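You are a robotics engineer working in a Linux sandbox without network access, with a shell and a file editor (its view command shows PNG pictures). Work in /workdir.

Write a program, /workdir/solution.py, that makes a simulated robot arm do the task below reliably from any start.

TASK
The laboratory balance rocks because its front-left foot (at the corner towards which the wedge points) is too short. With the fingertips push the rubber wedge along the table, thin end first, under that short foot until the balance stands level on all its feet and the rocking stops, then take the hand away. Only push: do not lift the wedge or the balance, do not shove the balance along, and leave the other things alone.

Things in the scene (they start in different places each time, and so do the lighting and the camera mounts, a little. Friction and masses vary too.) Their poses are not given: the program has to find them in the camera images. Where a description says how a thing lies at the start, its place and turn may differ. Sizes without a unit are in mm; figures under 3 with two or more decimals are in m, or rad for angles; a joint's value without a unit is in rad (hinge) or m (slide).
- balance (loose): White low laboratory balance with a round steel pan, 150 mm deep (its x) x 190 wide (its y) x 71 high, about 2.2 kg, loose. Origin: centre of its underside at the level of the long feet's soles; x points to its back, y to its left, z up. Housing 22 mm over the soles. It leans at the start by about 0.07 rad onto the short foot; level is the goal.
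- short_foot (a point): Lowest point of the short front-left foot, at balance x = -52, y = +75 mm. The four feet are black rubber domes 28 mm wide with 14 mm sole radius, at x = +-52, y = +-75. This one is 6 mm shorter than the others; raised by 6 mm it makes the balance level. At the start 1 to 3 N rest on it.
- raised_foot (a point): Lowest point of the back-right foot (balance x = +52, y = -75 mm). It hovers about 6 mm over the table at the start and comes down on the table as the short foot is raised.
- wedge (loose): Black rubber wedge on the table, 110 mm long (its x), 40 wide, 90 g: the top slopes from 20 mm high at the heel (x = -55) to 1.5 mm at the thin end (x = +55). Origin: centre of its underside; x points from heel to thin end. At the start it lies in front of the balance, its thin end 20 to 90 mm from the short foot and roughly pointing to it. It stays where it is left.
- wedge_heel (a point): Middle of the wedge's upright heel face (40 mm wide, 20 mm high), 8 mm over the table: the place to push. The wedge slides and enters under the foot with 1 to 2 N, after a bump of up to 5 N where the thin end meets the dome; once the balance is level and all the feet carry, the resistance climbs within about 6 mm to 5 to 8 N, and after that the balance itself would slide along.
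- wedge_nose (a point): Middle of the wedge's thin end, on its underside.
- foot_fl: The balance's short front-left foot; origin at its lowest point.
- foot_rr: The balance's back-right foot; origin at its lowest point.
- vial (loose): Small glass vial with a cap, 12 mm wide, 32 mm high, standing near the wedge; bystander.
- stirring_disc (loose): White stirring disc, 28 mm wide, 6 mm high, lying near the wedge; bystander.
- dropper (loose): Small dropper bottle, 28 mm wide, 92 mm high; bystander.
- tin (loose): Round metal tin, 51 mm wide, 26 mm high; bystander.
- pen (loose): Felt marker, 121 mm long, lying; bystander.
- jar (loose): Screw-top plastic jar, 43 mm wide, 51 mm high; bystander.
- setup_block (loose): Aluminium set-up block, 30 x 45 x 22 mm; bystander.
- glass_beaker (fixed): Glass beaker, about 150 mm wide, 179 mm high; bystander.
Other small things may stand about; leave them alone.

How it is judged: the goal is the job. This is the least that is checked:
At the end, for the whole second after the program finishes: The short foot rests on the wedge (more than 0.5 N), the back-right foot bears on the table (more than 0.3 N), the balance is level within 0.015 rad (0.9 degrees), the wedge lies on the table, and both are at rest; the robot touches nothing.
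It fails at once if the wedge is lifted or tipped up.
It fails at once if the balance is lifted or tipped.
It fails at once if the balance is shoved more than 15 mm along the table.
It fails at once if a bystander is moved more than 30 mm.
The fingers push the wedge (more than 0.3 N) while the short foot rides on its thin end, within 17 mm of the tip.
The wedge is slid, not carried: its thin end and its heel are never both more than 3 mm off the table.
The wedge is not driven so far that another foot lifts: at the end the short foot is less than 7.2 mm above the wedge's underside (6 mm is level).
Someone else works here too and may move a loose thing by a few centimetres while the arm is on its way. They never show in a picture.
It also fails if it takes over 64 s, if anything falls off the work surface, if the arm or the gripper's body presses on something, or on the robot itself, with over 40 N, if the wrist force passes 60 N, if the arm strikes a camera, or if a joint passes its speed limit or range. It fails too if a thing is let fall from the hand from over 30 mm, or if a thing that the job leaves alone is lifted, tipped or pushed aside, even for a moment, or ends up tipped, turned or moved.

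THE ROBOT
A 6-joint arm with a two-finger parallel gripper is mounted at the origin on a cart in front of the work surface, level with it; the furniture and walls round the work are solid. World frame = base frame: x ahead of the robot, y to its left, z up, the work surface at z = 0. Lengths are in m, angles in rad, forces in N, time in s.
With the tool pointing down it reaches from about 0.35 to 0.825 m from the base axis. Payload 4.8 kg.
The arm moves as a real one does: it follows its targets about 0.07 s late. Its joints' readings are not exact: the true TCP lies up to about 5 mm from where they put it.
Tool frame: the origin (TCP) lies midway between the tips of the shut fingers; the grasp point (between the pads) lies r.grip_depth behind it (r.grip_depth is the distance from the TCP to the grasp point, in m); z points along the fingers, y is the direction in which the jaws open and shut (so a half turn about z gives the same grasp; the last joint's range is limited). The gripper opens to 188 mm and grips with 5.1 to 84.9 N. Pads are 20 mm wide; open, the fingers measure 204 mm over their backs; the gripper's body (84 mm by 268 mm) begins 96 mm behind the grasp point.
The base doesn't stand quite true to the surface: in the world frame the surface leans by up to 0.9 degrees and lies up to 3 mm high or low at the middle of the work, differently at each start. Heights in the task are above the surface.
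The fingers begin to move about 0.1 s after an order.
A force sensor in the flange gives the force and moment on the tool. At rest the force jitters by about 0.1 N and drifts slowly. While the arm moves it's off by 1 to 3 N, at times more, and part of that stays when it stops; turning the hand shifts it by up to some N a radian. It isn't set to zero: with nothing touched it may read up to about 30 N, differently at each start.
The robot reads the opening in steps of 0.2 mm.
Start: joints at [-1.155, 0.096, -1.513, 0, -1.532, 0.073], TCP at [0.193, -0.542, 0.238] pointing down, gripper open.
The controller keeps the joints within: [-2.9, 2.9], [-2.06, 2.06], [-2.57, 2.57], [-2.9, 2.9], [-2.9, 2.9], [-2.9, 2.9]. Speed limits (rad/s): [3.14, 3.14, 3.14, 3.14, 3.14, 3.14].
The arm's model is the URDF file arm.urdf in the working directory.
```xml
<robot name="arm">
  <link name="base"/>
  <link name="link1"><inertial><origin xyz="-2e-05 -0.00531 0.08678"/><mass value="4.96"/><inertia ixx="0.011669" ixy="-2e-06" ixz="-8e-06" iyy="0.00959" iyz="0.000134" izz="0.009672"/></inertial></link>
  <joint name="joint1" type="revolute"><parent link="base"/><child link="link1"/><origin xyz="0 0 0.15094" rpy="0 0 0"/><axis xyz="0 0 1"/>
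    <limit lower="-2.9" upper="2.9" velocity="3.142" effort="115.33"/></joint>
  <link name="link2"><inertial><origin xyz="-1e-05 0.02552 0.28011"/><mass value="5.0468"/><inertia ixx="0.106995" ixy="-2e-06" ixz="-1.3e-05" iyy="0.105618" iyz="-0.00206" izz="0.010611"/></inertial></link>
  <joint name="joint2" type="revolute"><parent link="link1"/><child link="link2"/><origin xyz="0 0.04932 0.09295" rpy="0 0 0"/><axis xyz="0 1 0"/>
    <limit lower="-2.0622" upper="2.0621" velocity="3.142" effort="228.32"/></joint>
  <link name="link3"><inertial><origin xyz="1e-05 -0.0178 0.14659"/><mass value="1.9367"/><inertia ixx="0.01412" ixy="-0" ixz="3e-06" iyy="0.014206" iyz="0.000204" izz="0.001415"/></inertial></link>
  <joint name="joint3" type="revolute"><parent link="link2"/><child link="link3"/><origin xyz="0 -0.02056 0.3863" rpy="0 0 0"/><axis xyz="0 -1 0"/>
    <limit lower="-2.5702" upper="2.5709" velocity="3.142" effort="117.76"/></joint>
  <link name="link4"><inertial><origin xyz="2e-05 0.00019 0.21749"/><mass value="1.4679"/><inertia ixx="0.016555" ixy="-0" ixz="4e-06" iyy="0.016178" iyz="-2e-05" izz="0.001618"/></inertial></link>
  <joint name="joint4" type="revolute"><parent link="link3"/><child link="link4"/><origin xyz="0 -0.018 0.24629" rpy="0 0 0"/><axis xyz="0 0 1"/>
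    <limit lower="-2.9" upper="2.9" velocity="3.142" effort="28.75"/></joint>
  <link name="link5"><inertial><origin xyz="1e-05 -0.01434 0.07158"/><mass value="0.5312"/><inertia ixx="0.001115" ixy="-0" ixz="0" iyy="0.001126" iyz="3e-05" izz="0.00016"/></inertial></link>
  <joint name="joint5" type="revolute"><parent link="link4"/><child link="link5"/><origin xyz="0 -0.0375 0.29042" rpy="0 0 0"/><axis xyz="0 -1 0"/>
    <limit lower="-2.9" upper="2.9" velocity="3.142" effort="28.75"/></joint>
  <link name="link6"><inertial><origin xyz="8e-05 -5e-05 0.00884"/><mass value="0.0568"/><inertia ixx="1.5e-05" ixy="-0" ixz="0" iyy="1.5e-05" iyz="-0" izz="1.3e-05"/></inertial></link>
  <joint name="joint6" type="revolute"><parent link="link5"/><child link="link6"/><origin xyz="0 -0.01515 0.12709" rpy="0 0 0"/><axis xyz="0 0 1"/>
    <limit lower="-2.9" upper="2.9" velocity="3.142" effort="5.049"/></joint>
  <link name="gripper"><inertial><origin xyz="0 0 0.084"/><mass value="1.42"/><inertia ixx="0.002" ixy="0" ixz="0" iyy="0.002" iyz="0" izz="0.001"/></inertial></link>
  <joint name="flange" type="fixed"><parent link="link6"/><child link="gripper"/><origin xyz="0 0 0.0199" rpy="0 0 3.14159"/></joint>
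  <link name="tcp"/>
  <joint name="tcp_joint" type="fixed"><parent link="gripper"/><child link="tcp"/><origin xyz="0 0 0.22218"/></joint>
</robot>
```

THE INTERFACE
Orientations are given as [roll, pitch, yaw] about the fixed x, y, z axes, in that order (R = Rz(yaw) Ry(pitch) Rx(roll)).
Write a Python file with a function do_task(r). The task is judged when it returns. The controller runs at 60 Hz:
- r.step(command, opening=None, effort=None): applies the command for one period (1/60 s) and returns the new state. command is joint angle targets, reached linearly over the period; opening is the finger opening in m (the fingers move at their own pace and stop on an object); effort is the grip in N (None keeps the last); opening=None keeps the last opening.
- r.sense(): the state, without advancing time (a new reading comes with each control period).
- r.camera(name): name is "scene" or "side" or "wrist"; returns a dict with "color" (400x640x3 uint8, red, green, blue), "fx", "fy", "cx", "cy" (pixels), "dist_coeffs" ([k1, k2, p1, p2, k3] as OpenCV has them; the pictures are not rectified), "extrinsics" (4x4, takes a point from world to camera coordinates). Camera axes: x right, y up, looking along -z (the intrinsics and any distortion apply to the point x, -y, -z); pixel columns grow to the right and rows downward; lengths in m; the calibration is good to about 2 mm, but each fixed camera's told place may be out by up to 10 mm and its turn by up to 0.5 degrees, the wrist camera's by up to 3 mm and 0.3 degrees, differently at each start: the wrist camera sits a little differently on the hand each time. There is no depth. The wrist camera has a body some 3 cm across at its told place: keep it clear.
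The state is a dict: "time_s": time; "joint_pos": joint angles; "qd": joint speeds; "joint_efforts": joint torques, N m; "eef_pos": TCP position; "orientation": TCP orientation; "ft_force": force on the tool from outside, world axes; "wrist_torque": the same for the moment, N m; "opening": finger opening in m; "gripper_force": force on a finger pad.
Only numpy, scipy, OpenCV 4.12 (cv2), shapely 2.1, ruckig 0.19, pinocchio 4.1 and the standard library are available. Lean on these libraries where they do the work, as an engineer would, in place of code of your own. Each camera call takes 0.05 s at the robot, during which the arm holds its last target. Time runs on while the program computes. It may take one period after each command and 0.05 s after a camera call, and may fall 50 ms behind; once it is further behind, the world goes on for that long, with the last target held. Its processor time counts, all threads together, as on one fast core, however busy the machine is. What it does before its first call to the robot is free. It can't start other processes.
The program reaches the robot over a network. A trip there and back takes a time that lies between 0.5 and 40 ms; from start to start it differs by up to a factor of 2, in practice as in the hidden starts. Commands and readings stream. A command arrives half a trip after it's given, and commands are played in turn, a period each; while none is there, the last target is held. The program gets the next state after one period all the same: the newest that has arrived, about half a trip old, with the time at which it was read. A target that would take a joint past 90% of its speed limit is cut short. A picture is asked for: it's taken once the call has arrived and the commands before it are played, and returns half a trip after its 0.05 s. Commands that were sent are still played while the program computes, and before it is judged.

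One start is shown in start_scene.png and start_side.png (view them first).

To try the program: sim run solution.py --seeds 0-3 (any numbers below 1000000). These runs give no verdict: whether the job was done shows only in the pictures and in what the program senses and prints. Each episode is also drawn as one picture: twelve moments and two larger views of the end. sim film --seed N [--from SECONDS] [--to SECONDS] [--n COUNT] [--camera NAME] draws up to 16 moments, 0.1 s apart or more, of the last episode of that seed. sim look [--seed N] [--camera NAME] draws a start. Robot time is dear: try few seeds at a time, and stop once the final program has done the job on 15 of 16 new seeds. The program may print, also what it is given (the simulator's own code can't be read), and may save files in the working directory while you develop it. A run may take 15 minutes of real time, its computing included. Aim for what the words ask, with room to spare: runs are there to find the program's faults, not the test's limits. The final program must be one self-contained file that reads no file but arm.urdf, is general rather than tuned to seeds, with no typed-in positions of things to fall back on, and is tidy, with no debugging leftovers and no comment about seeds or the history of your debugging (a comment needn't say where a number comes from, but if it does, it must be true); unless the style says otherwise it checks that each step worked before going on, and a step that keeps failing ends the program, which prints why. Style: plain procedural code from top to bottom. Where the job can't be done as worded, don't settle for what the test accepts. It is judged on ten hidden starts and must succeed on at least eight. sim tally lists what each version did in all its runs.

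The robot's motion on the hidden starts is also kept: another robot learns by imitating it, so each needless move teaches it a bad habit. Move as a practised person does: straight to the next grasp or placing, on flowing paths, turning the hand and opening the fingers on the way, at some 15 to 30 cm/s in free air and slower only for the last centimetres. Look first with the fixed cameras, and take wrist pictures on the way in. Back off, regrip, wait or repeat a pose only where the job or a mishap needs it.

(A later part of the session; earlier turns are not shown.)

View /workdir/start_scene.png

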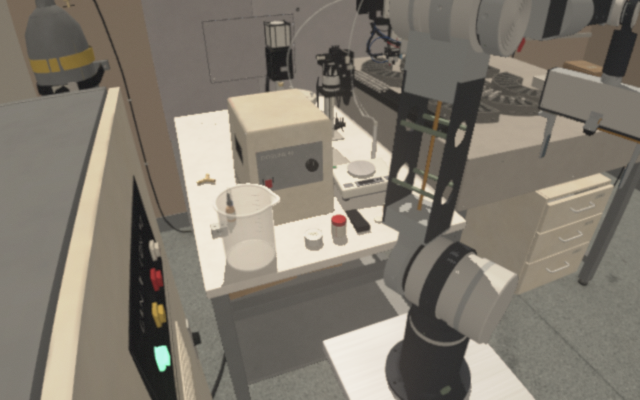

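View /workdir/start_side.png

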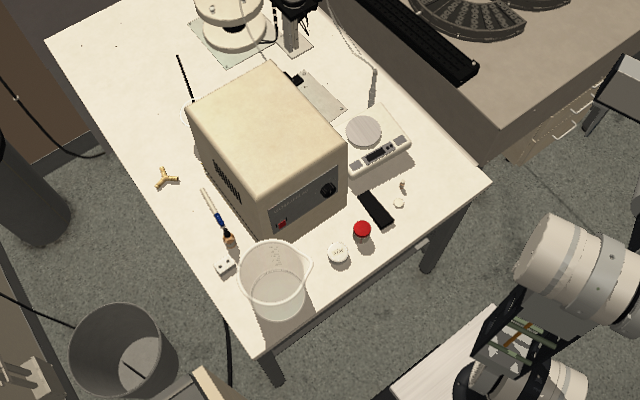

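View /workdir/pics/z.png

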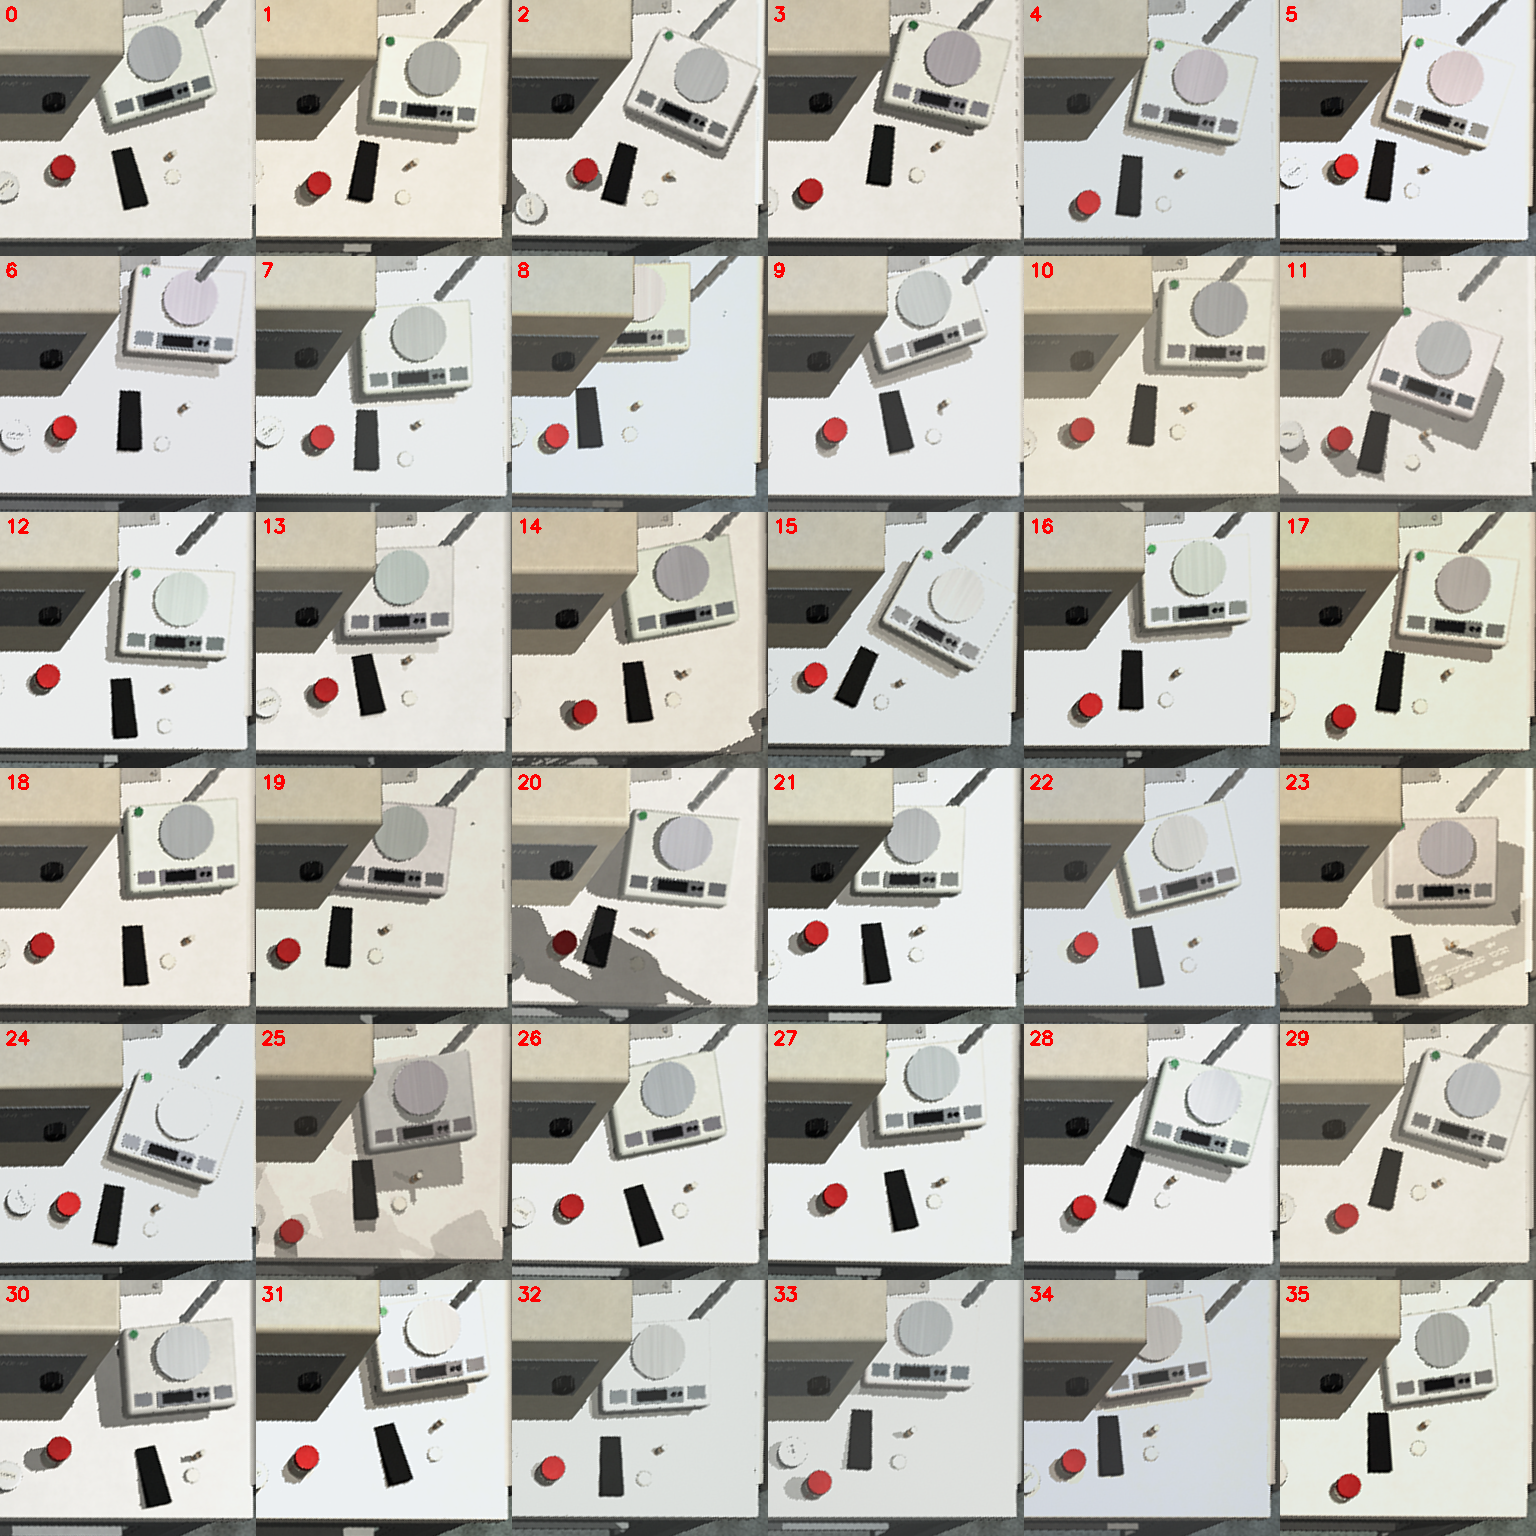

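```bash
cd /workdir; cat > dev/common.py <<'E'
import numpy as np, pickle, time, cv2, pinocchio as pin
from scipy.spatial.transform import Rotation as Ro
M=pin.buildModelFromUrdf('arm.urdf');D=M.createData();F=M.getFrameId('tcp')
def fk(q):
    pin.framesForwardKinematics(M,D,np.asarray(q,float));return D.oMf[F].homogeneous.copy()
def ik(T,q):
    q=q.copy()
    for _ in range(30):
        e=pin.log6(pin.SE3(np.linalg.inv(fk(q))@T)).vector
        if np.abs(e).max()<1e-6:break
        J=pin.computeFrameJacobian(M,D,q,F);q+=np.linalg.solve(J.T@J+1e-6*np.eye(6),J.T@e)
    return q
def pose(x,y,z,yaw,tilt):
    T=np.eye(4);T[:3,:3]=Ro.from_euler('ZYX',[yaw,-tilt,np.pi]).as_matrix();T[:3,3]=x,y,z;return T
class A:
    def __init__(s,r): s.r=r;s.s=r.sense();s.q=s.s['joint_pos'].copy();s.log=[];s.pics=[];s.p=None
    def go(s,p,dur,op=None,lin=False):
        n=int(dur*60);p=np.array(p,float)
        if s.p is None:
            q0=s.q.copy();q1=q0.copy();T0=fk(q0)
            s.p=np.r_[T0[:3,3],np.arctan2(T0[1,0],T0[0,0]),0]
        for i in range(1,n+1):
            u=i/n;u=u if lin else u**3*(10-15*u+6*u*u)
            pp=s.p+(p-s.p)*u;s.q=ik(pose(*pp),s.q);assert abs(s.q[2])<2.56,s.q
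            s.s=s.r.step(s.q,opening=op);s.log.append((pp,s.s))
        s.p=p
    def pic(s,n='wrist',wait=.3):
        if wait:s.go(s.p,wait)
        c=s.r.camera(n);c['name']=n;c['s']=s.r.sense();c['p']=s.p;s.pics.append(c);return c
    def save(s,n): pickle.dump((s.pics,s.log),open('data/%s.pkl'%n,'wb'))
E
cat dev/common.py > dev/probe1.py; cat >> dev/probe1.py <<'E'
def do_task(r):
    a=A(r);d=np.radians
    a.pic('side',0);a.pic('wrist',0)
    a.go([.40,-.17,.16,0,d(15)],2.5);a.pic()
    a.go([.42,-.17,.10,0,d(20)],1,op=.1);a.pic()
    a.go([.42,-.17,.05,0,d(20)],1,op=.024);a.pic()
    a.go([.50,-.17,.06,0,d(30)],1);a.pic();a.pic('side',0);a.pic('scene',0)
    a.go([.56,-.23,.13,0,d(15)],1.5);a.pic()
    a.go([.60,-.23,.13,0,0],1.2);a.pic()
    a.go([.52,-.22,.09,d(20),d(35)],1.5);a.pic()
    a.go([.50,-.25,.09,d(-15),d(35)],1.5,op=0);a.pic()
    a.save('p1')
E
cat > dev/t.py <<'E'
import sys;sys.path.insert(0,'dev')
from common import *
q=np.array([-1.155, 0.096, -1.513, 0, -1.532, 0.073]);d=np.radians
for p in [[.40,-.17,.16,0,d(15)],[.42,-.17,.05,0,d(20)],[.5,-.17,.06,0,d(30)],[.52,-.22,.09,d(20),d(35)],[.50,-.25,.09,d(-15),d(35)]]+[[x,-.07,.01,0,d(t)] for x in(.38,.42,.46,.5,.54) for t in (10,20,30,40)]:
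    q=ik(pose(*p),np.array([-.3,.1,-2,0,-1,0]));print(np.round(p,2),q.round(2))
E
python3 dev/t.py
```

```text
[ 0.4  -0.17  0.16  0.    0.26] [-0.39 -0.5  -2.19  0.1  -1.22 -0.41]
[ 0.42 -0.17  0.05  0.    0.35] [-0.4  -0.43 -2.36  0.17 -0.9  -0.49]
[ 0.5  -0.17  0.06  0.    0.52] [-0.38 -0.34 -2.32  0.3  -0.69 -0.57]
[ 0.52 -0.22  0.09  0.35  0.61] [-0.67 -0.13 -2.09  0.65 -0.94 -1.35]
[ 0.5  -0.25  0.09 -0.26  0.61] [-0.47 -0.38 -2.33  0.21 -0.6  -0.35]
[ 0.38 -0.07  0.01  0.    0.17] [-0.09 -0.46 -2.44  0.02 -0.98 -0.1 ]
[ 0.38 -0.07  0.01  0.    0.35] [-0.11 -0.68 -2.6   0.05 -0.87 -0.13]
[ 0.38 -0.07  0.01  0.    0.52] [-0.14 -0.96 -2.78  0.1  -0.81 -0.19]
[ 0.38 -0.07  0.01  0.    0.7 ] [-0.19 -1.45 -3.    0.16 -0.9  -0.25]
[ 0.42 -0.07  0.01  0.    0.17] [-0.08 -0.32 -2.35  0.02 -0.94 -0.09]
[ 0.42 -0.07  0.01  0.    0.35] [-0.09 -0.51 -2.51  0.05 -0.8  -0.12]
[ 0.42 -0.07  0.01  0.    0.52] [-0.12 -0.72 -2.67  0.1  -0.67 -0.18]
[ 0.42 -0.07  0.01  0.    0.7 ] [-0.15 -0.96 -2.84  0.18 -0.58 -0.27]
[ 0.46 -0.07  0.01  0.    0.17] [-0.07 -0.2  -2.25  0.02 -0.92 -0.08]
[ 0.46 -0.07  0.01  0.    0.35] [-0.08 -0.36 -2.41  0.04 -0.75 -0.11]
[ 0.46 -0.07  0.01  0.    0.52] [-0.1  -0.53 -2.57  0.09 -0.58 -0.17]
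[ 0.46 -0.07  0.01  0.    0.7 ] [-0.13 -0.69 -2.72  0.2  -0.42 -0.28]
[ 0.5  -0.07  0.01  0.    0.17] [-0.06 -0.08 -2.15  0.01 -0.9  -0.07]
[ 0.5  -0.07  0.01  0.    0.35] [-0.07 -0.24 -2.31  0.04 -0.72 -0.1 ]
[ 0.5  -0.07  0.01  0.    0.52] [-0.09 -0.37 -2.47  0.09 -0.52 -0.15]
[ 0.5  -0.07  0.01  0.    0.7 ] [-0.11 -0.49 -2.61  0.22 -0.33 -0.29]
[ 0.54 -0.07  0.01  0.    0.17] [-0.06  0.02 -2.05  0.01 -0.9  -0.07]
[ 0.54 -0.07  0.01  0.    0.35] [-0.07 -0.12 -2.21  0.04 -0.7  -0.09]
[ 0.54 -0.07  0.01  0.    0.52] [-0.08 -0.24 -2.37  0.08 -0.49 -0.14]
[ 0.54 -0.07  0.01  0.    0.7 ] [-0.1  -0.33 -2.51  0.23 -0.27 -0.3 ]
```

```bash
cd /workdir; sim run dev/probe1.py --seeds 18; cat > dev/show.py <<'E'
import sys,pickle,cv2,numpy as np
P,L=pickle.load(open('data/%s.pkl'%sys.argv[1],'rb'))
I=[c['color'][...,::-1] for c in P]
while len(I)%3:I.append(I[0]*0)
cv2.imwrite('pics/z.png',np.vstack([np.hstack(I[i:i+3]) for i in range(0,len(I),3)]))
E
python3 dev/show.py p1
```

View /workdir/pics/z.png

```text
seed 18: ran (15.74 s)
  peaks (forces smoothed over 0.04 s; joint_speed as a share of its limit): {'wrist_N': 3.35, 'joint_speed': 0.47}
seed 18 drawn, picture: /workdir/pics/film_2_18.png
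1 run
```

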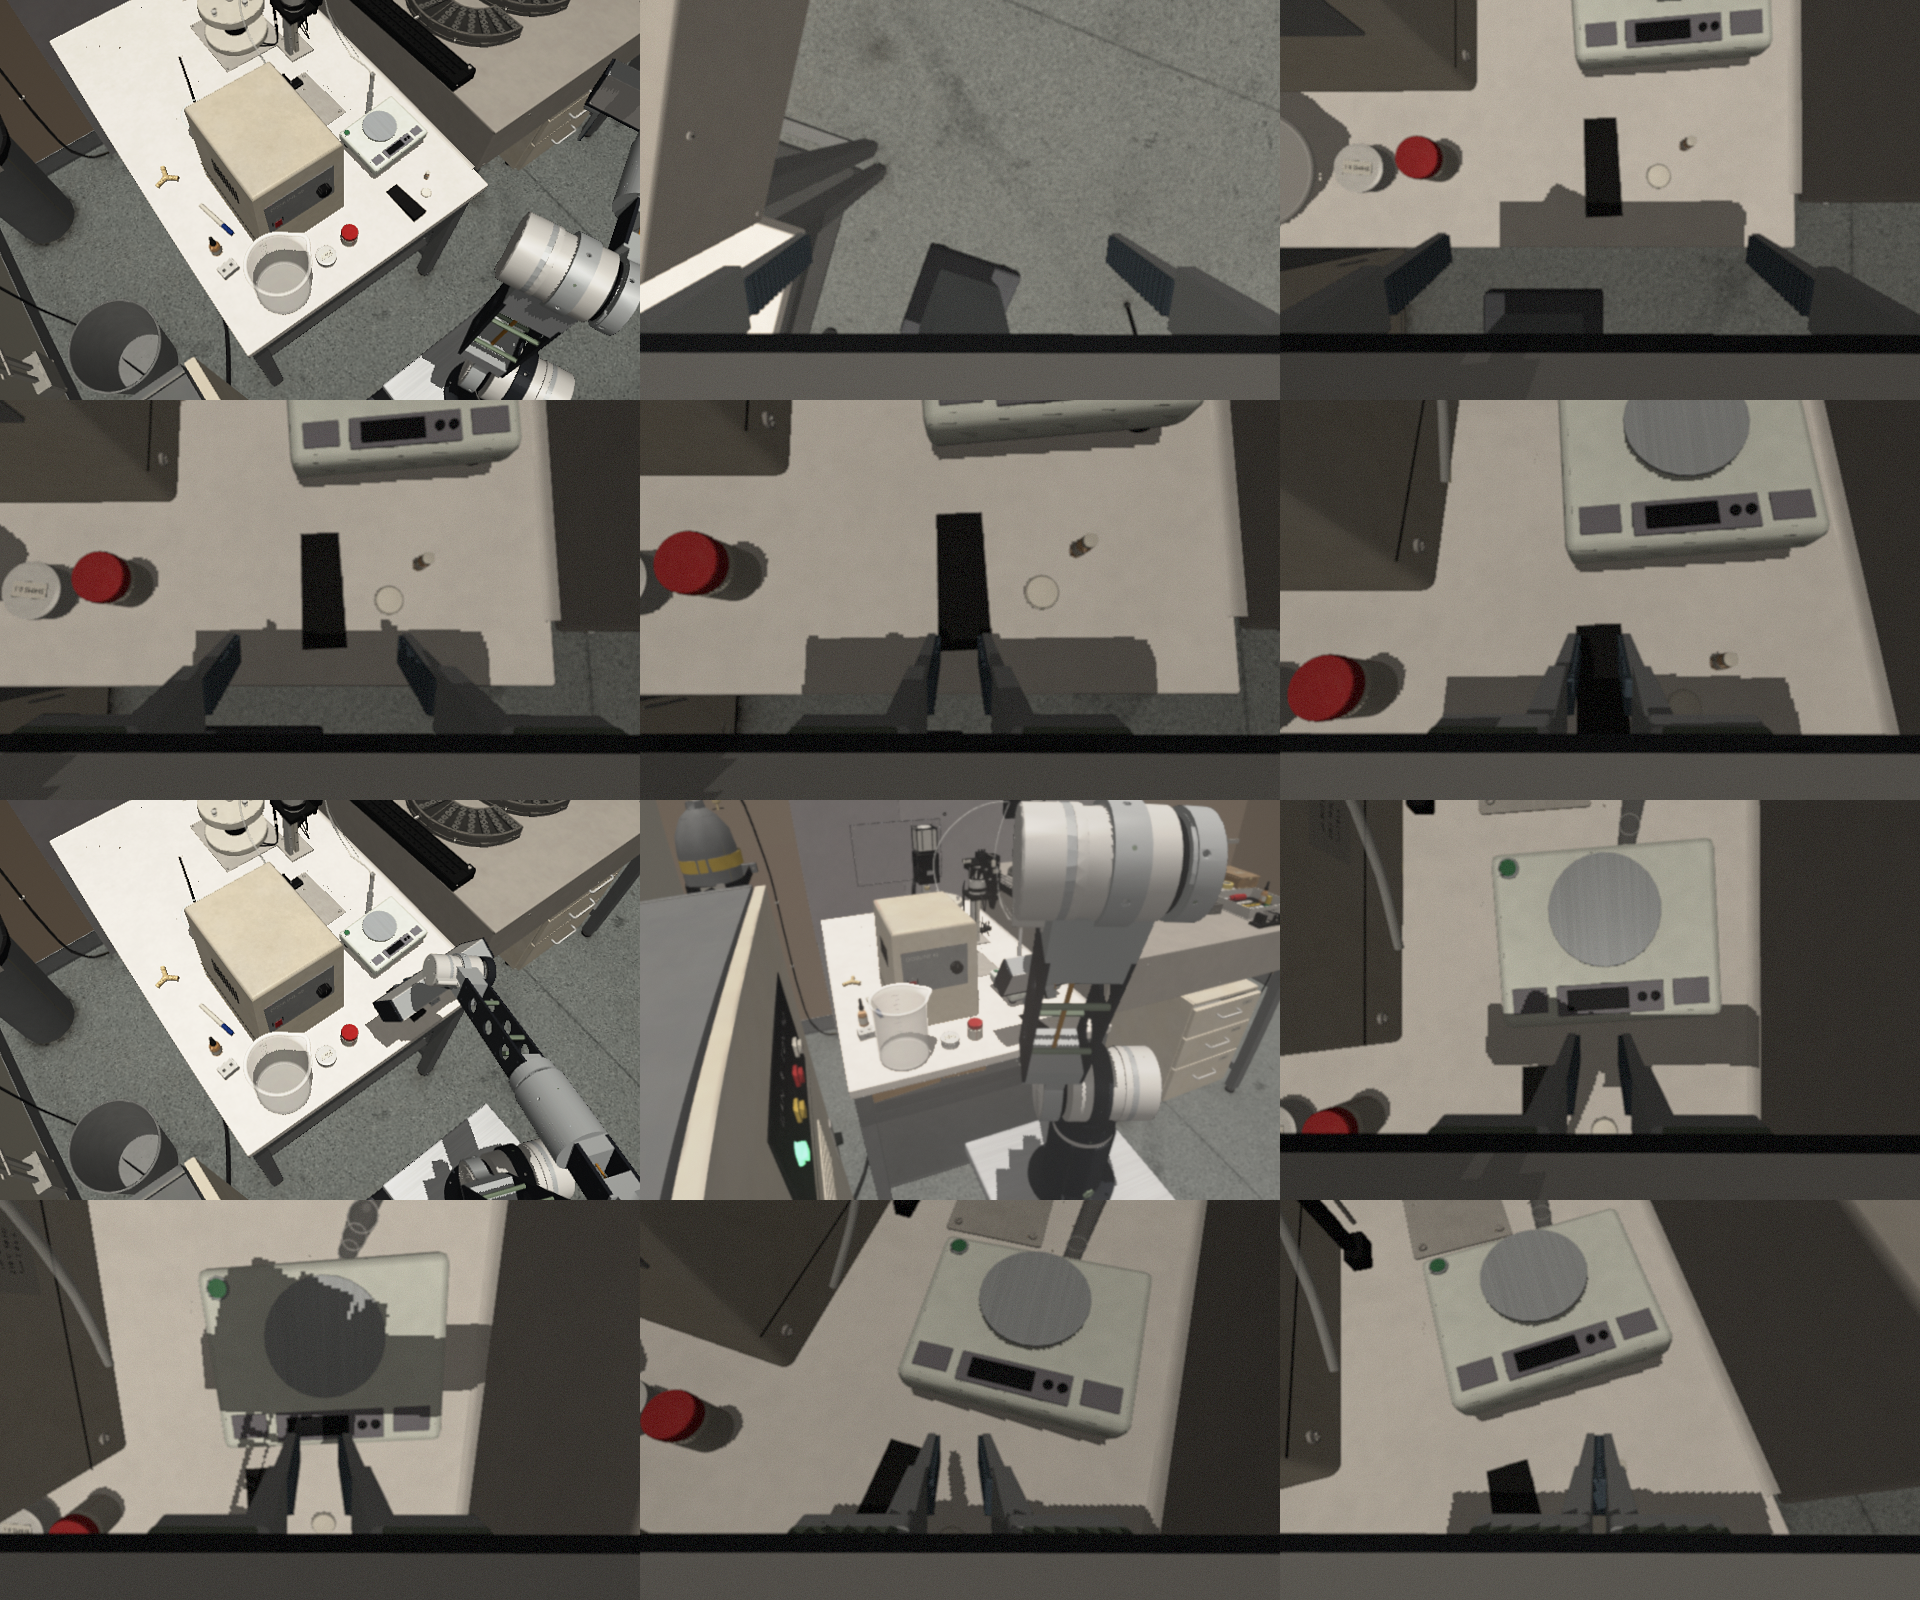

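```bash
cd /workdir; cat > dev/c.py <<'E'
import sys,pickle,cv2,numpy as np
P,L=pickle.load(open('data/p1.pkl','rb'))
def z(i,x,y,w,h,k,g=1.5): return np.clip(cv2.resize(P[i]['color'][y:y+h,x:x+w,::-1],None,fx=k,fy=k,interpolation=cv2.INTER_CUBIC)*g,0,255).astype('uint8')
cv2.imwrite('pics/z.png',np.vstack([z(5,260,0,320,190,5),z(8,190,20,320,210,5)]))
cv2.imwrite('pics/z2.png',np.vstack([np.hstack([z(3,170,220,100,110,8,2.5),z(3,380,220,100,110,8,2.5)]),np.hstack([z(10,270,220,100,110,8,2.5),z(1,90,220,100,110,8,2.5)])]))
sys.path.insert(0,'dev');from common import *
np.set_printoptions(precision=4,suppress=True)
for c in P:
    if c['name']=='wrist':
        T=fk(c['s']['joint_pos']);print((np.linalg.inv(T)@np.linalg.inv(c['extrinsics']))[:3,2:].T.ravel(),c['s']['opening'],T[:3,3]-c['s']['eef_pos'],None if c['p'] is None else T[:3,3]-c['p'][:3],c['s']['ft_force'])
E
python3 dev/c.py
```

View /workdir/pics/z.png

View /workdir/pics/z2.png

View /workdir/pics/film_2_18.png

```text
[ 0.2384  0.0002 -0.9712  0.0746  0.0008 -0.2011] 0.18823800000000002 [-0.  0.  0.] None [ -8.2138 -13.3573   0.8532]
[ 0.2373 -0.     -0.9714  0.0746  0.0009 -0.2019] 0.18823800000000002 [-0.  0.  0.] [-0.0001 -0.0001  0.0001] [ -6.7637 -16.6322  -0.8674]
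[ 0.2371 -0.     -0.9715  0.0746  0.0008 -0.202 ] 0.10007300000000001 [0. 0. 0.] [ 0.0001 -0.      0.0001] [ -6.5228 -16.4238  -1.2238]
[ 0.2372 -0.     -0.9715  0.0746  0.0009 -0.2019] 0.024045 [0. 0. 0.] [ 0.     -0.0003  0.0001] [ -6.1783 -16.688   -1.0574]
[ 0.2372  0.     -0.9714  0.0746  0.0009 -0.2019] 0.024045 [ 0. -0. -0.] [-0.0002  0.     -0.0002] [ -6.1907 -16.1853  -1.2808]
[ 0.2371  0.     -0.9715  0.0746  0.0009 -0.202 ] 0.024045 [0. 0. 0.] [-0.      0.0001 -0.0002] [ -6.4757 -16.177   -1.1458]
[ 0.2371 -0.     -0.9715  0.0746  0.0009 -0.2019] 0.024045 [-0.  0.  0.] [ 0.0004 -0.     -0.0001] [ -7.3797 -15.9499  -0.5617]
[ 0.2376  0.0004 -0.9714  0.0746  0.0008 -0.202 ] 0.024045 [-0. -0.  0.] [-0.0011 -0.0009 -0.0001] [ -4.9857 -16.1497  -1.1593]
[ 0.2372  0.0008 -0.9715  0.0747  0.0004 -0.2019] 0.000458 [ 0. -0. -0.] [0.0009 0.0019 0.0004] [ -5.6016 -16.2868  -1.1757]
```

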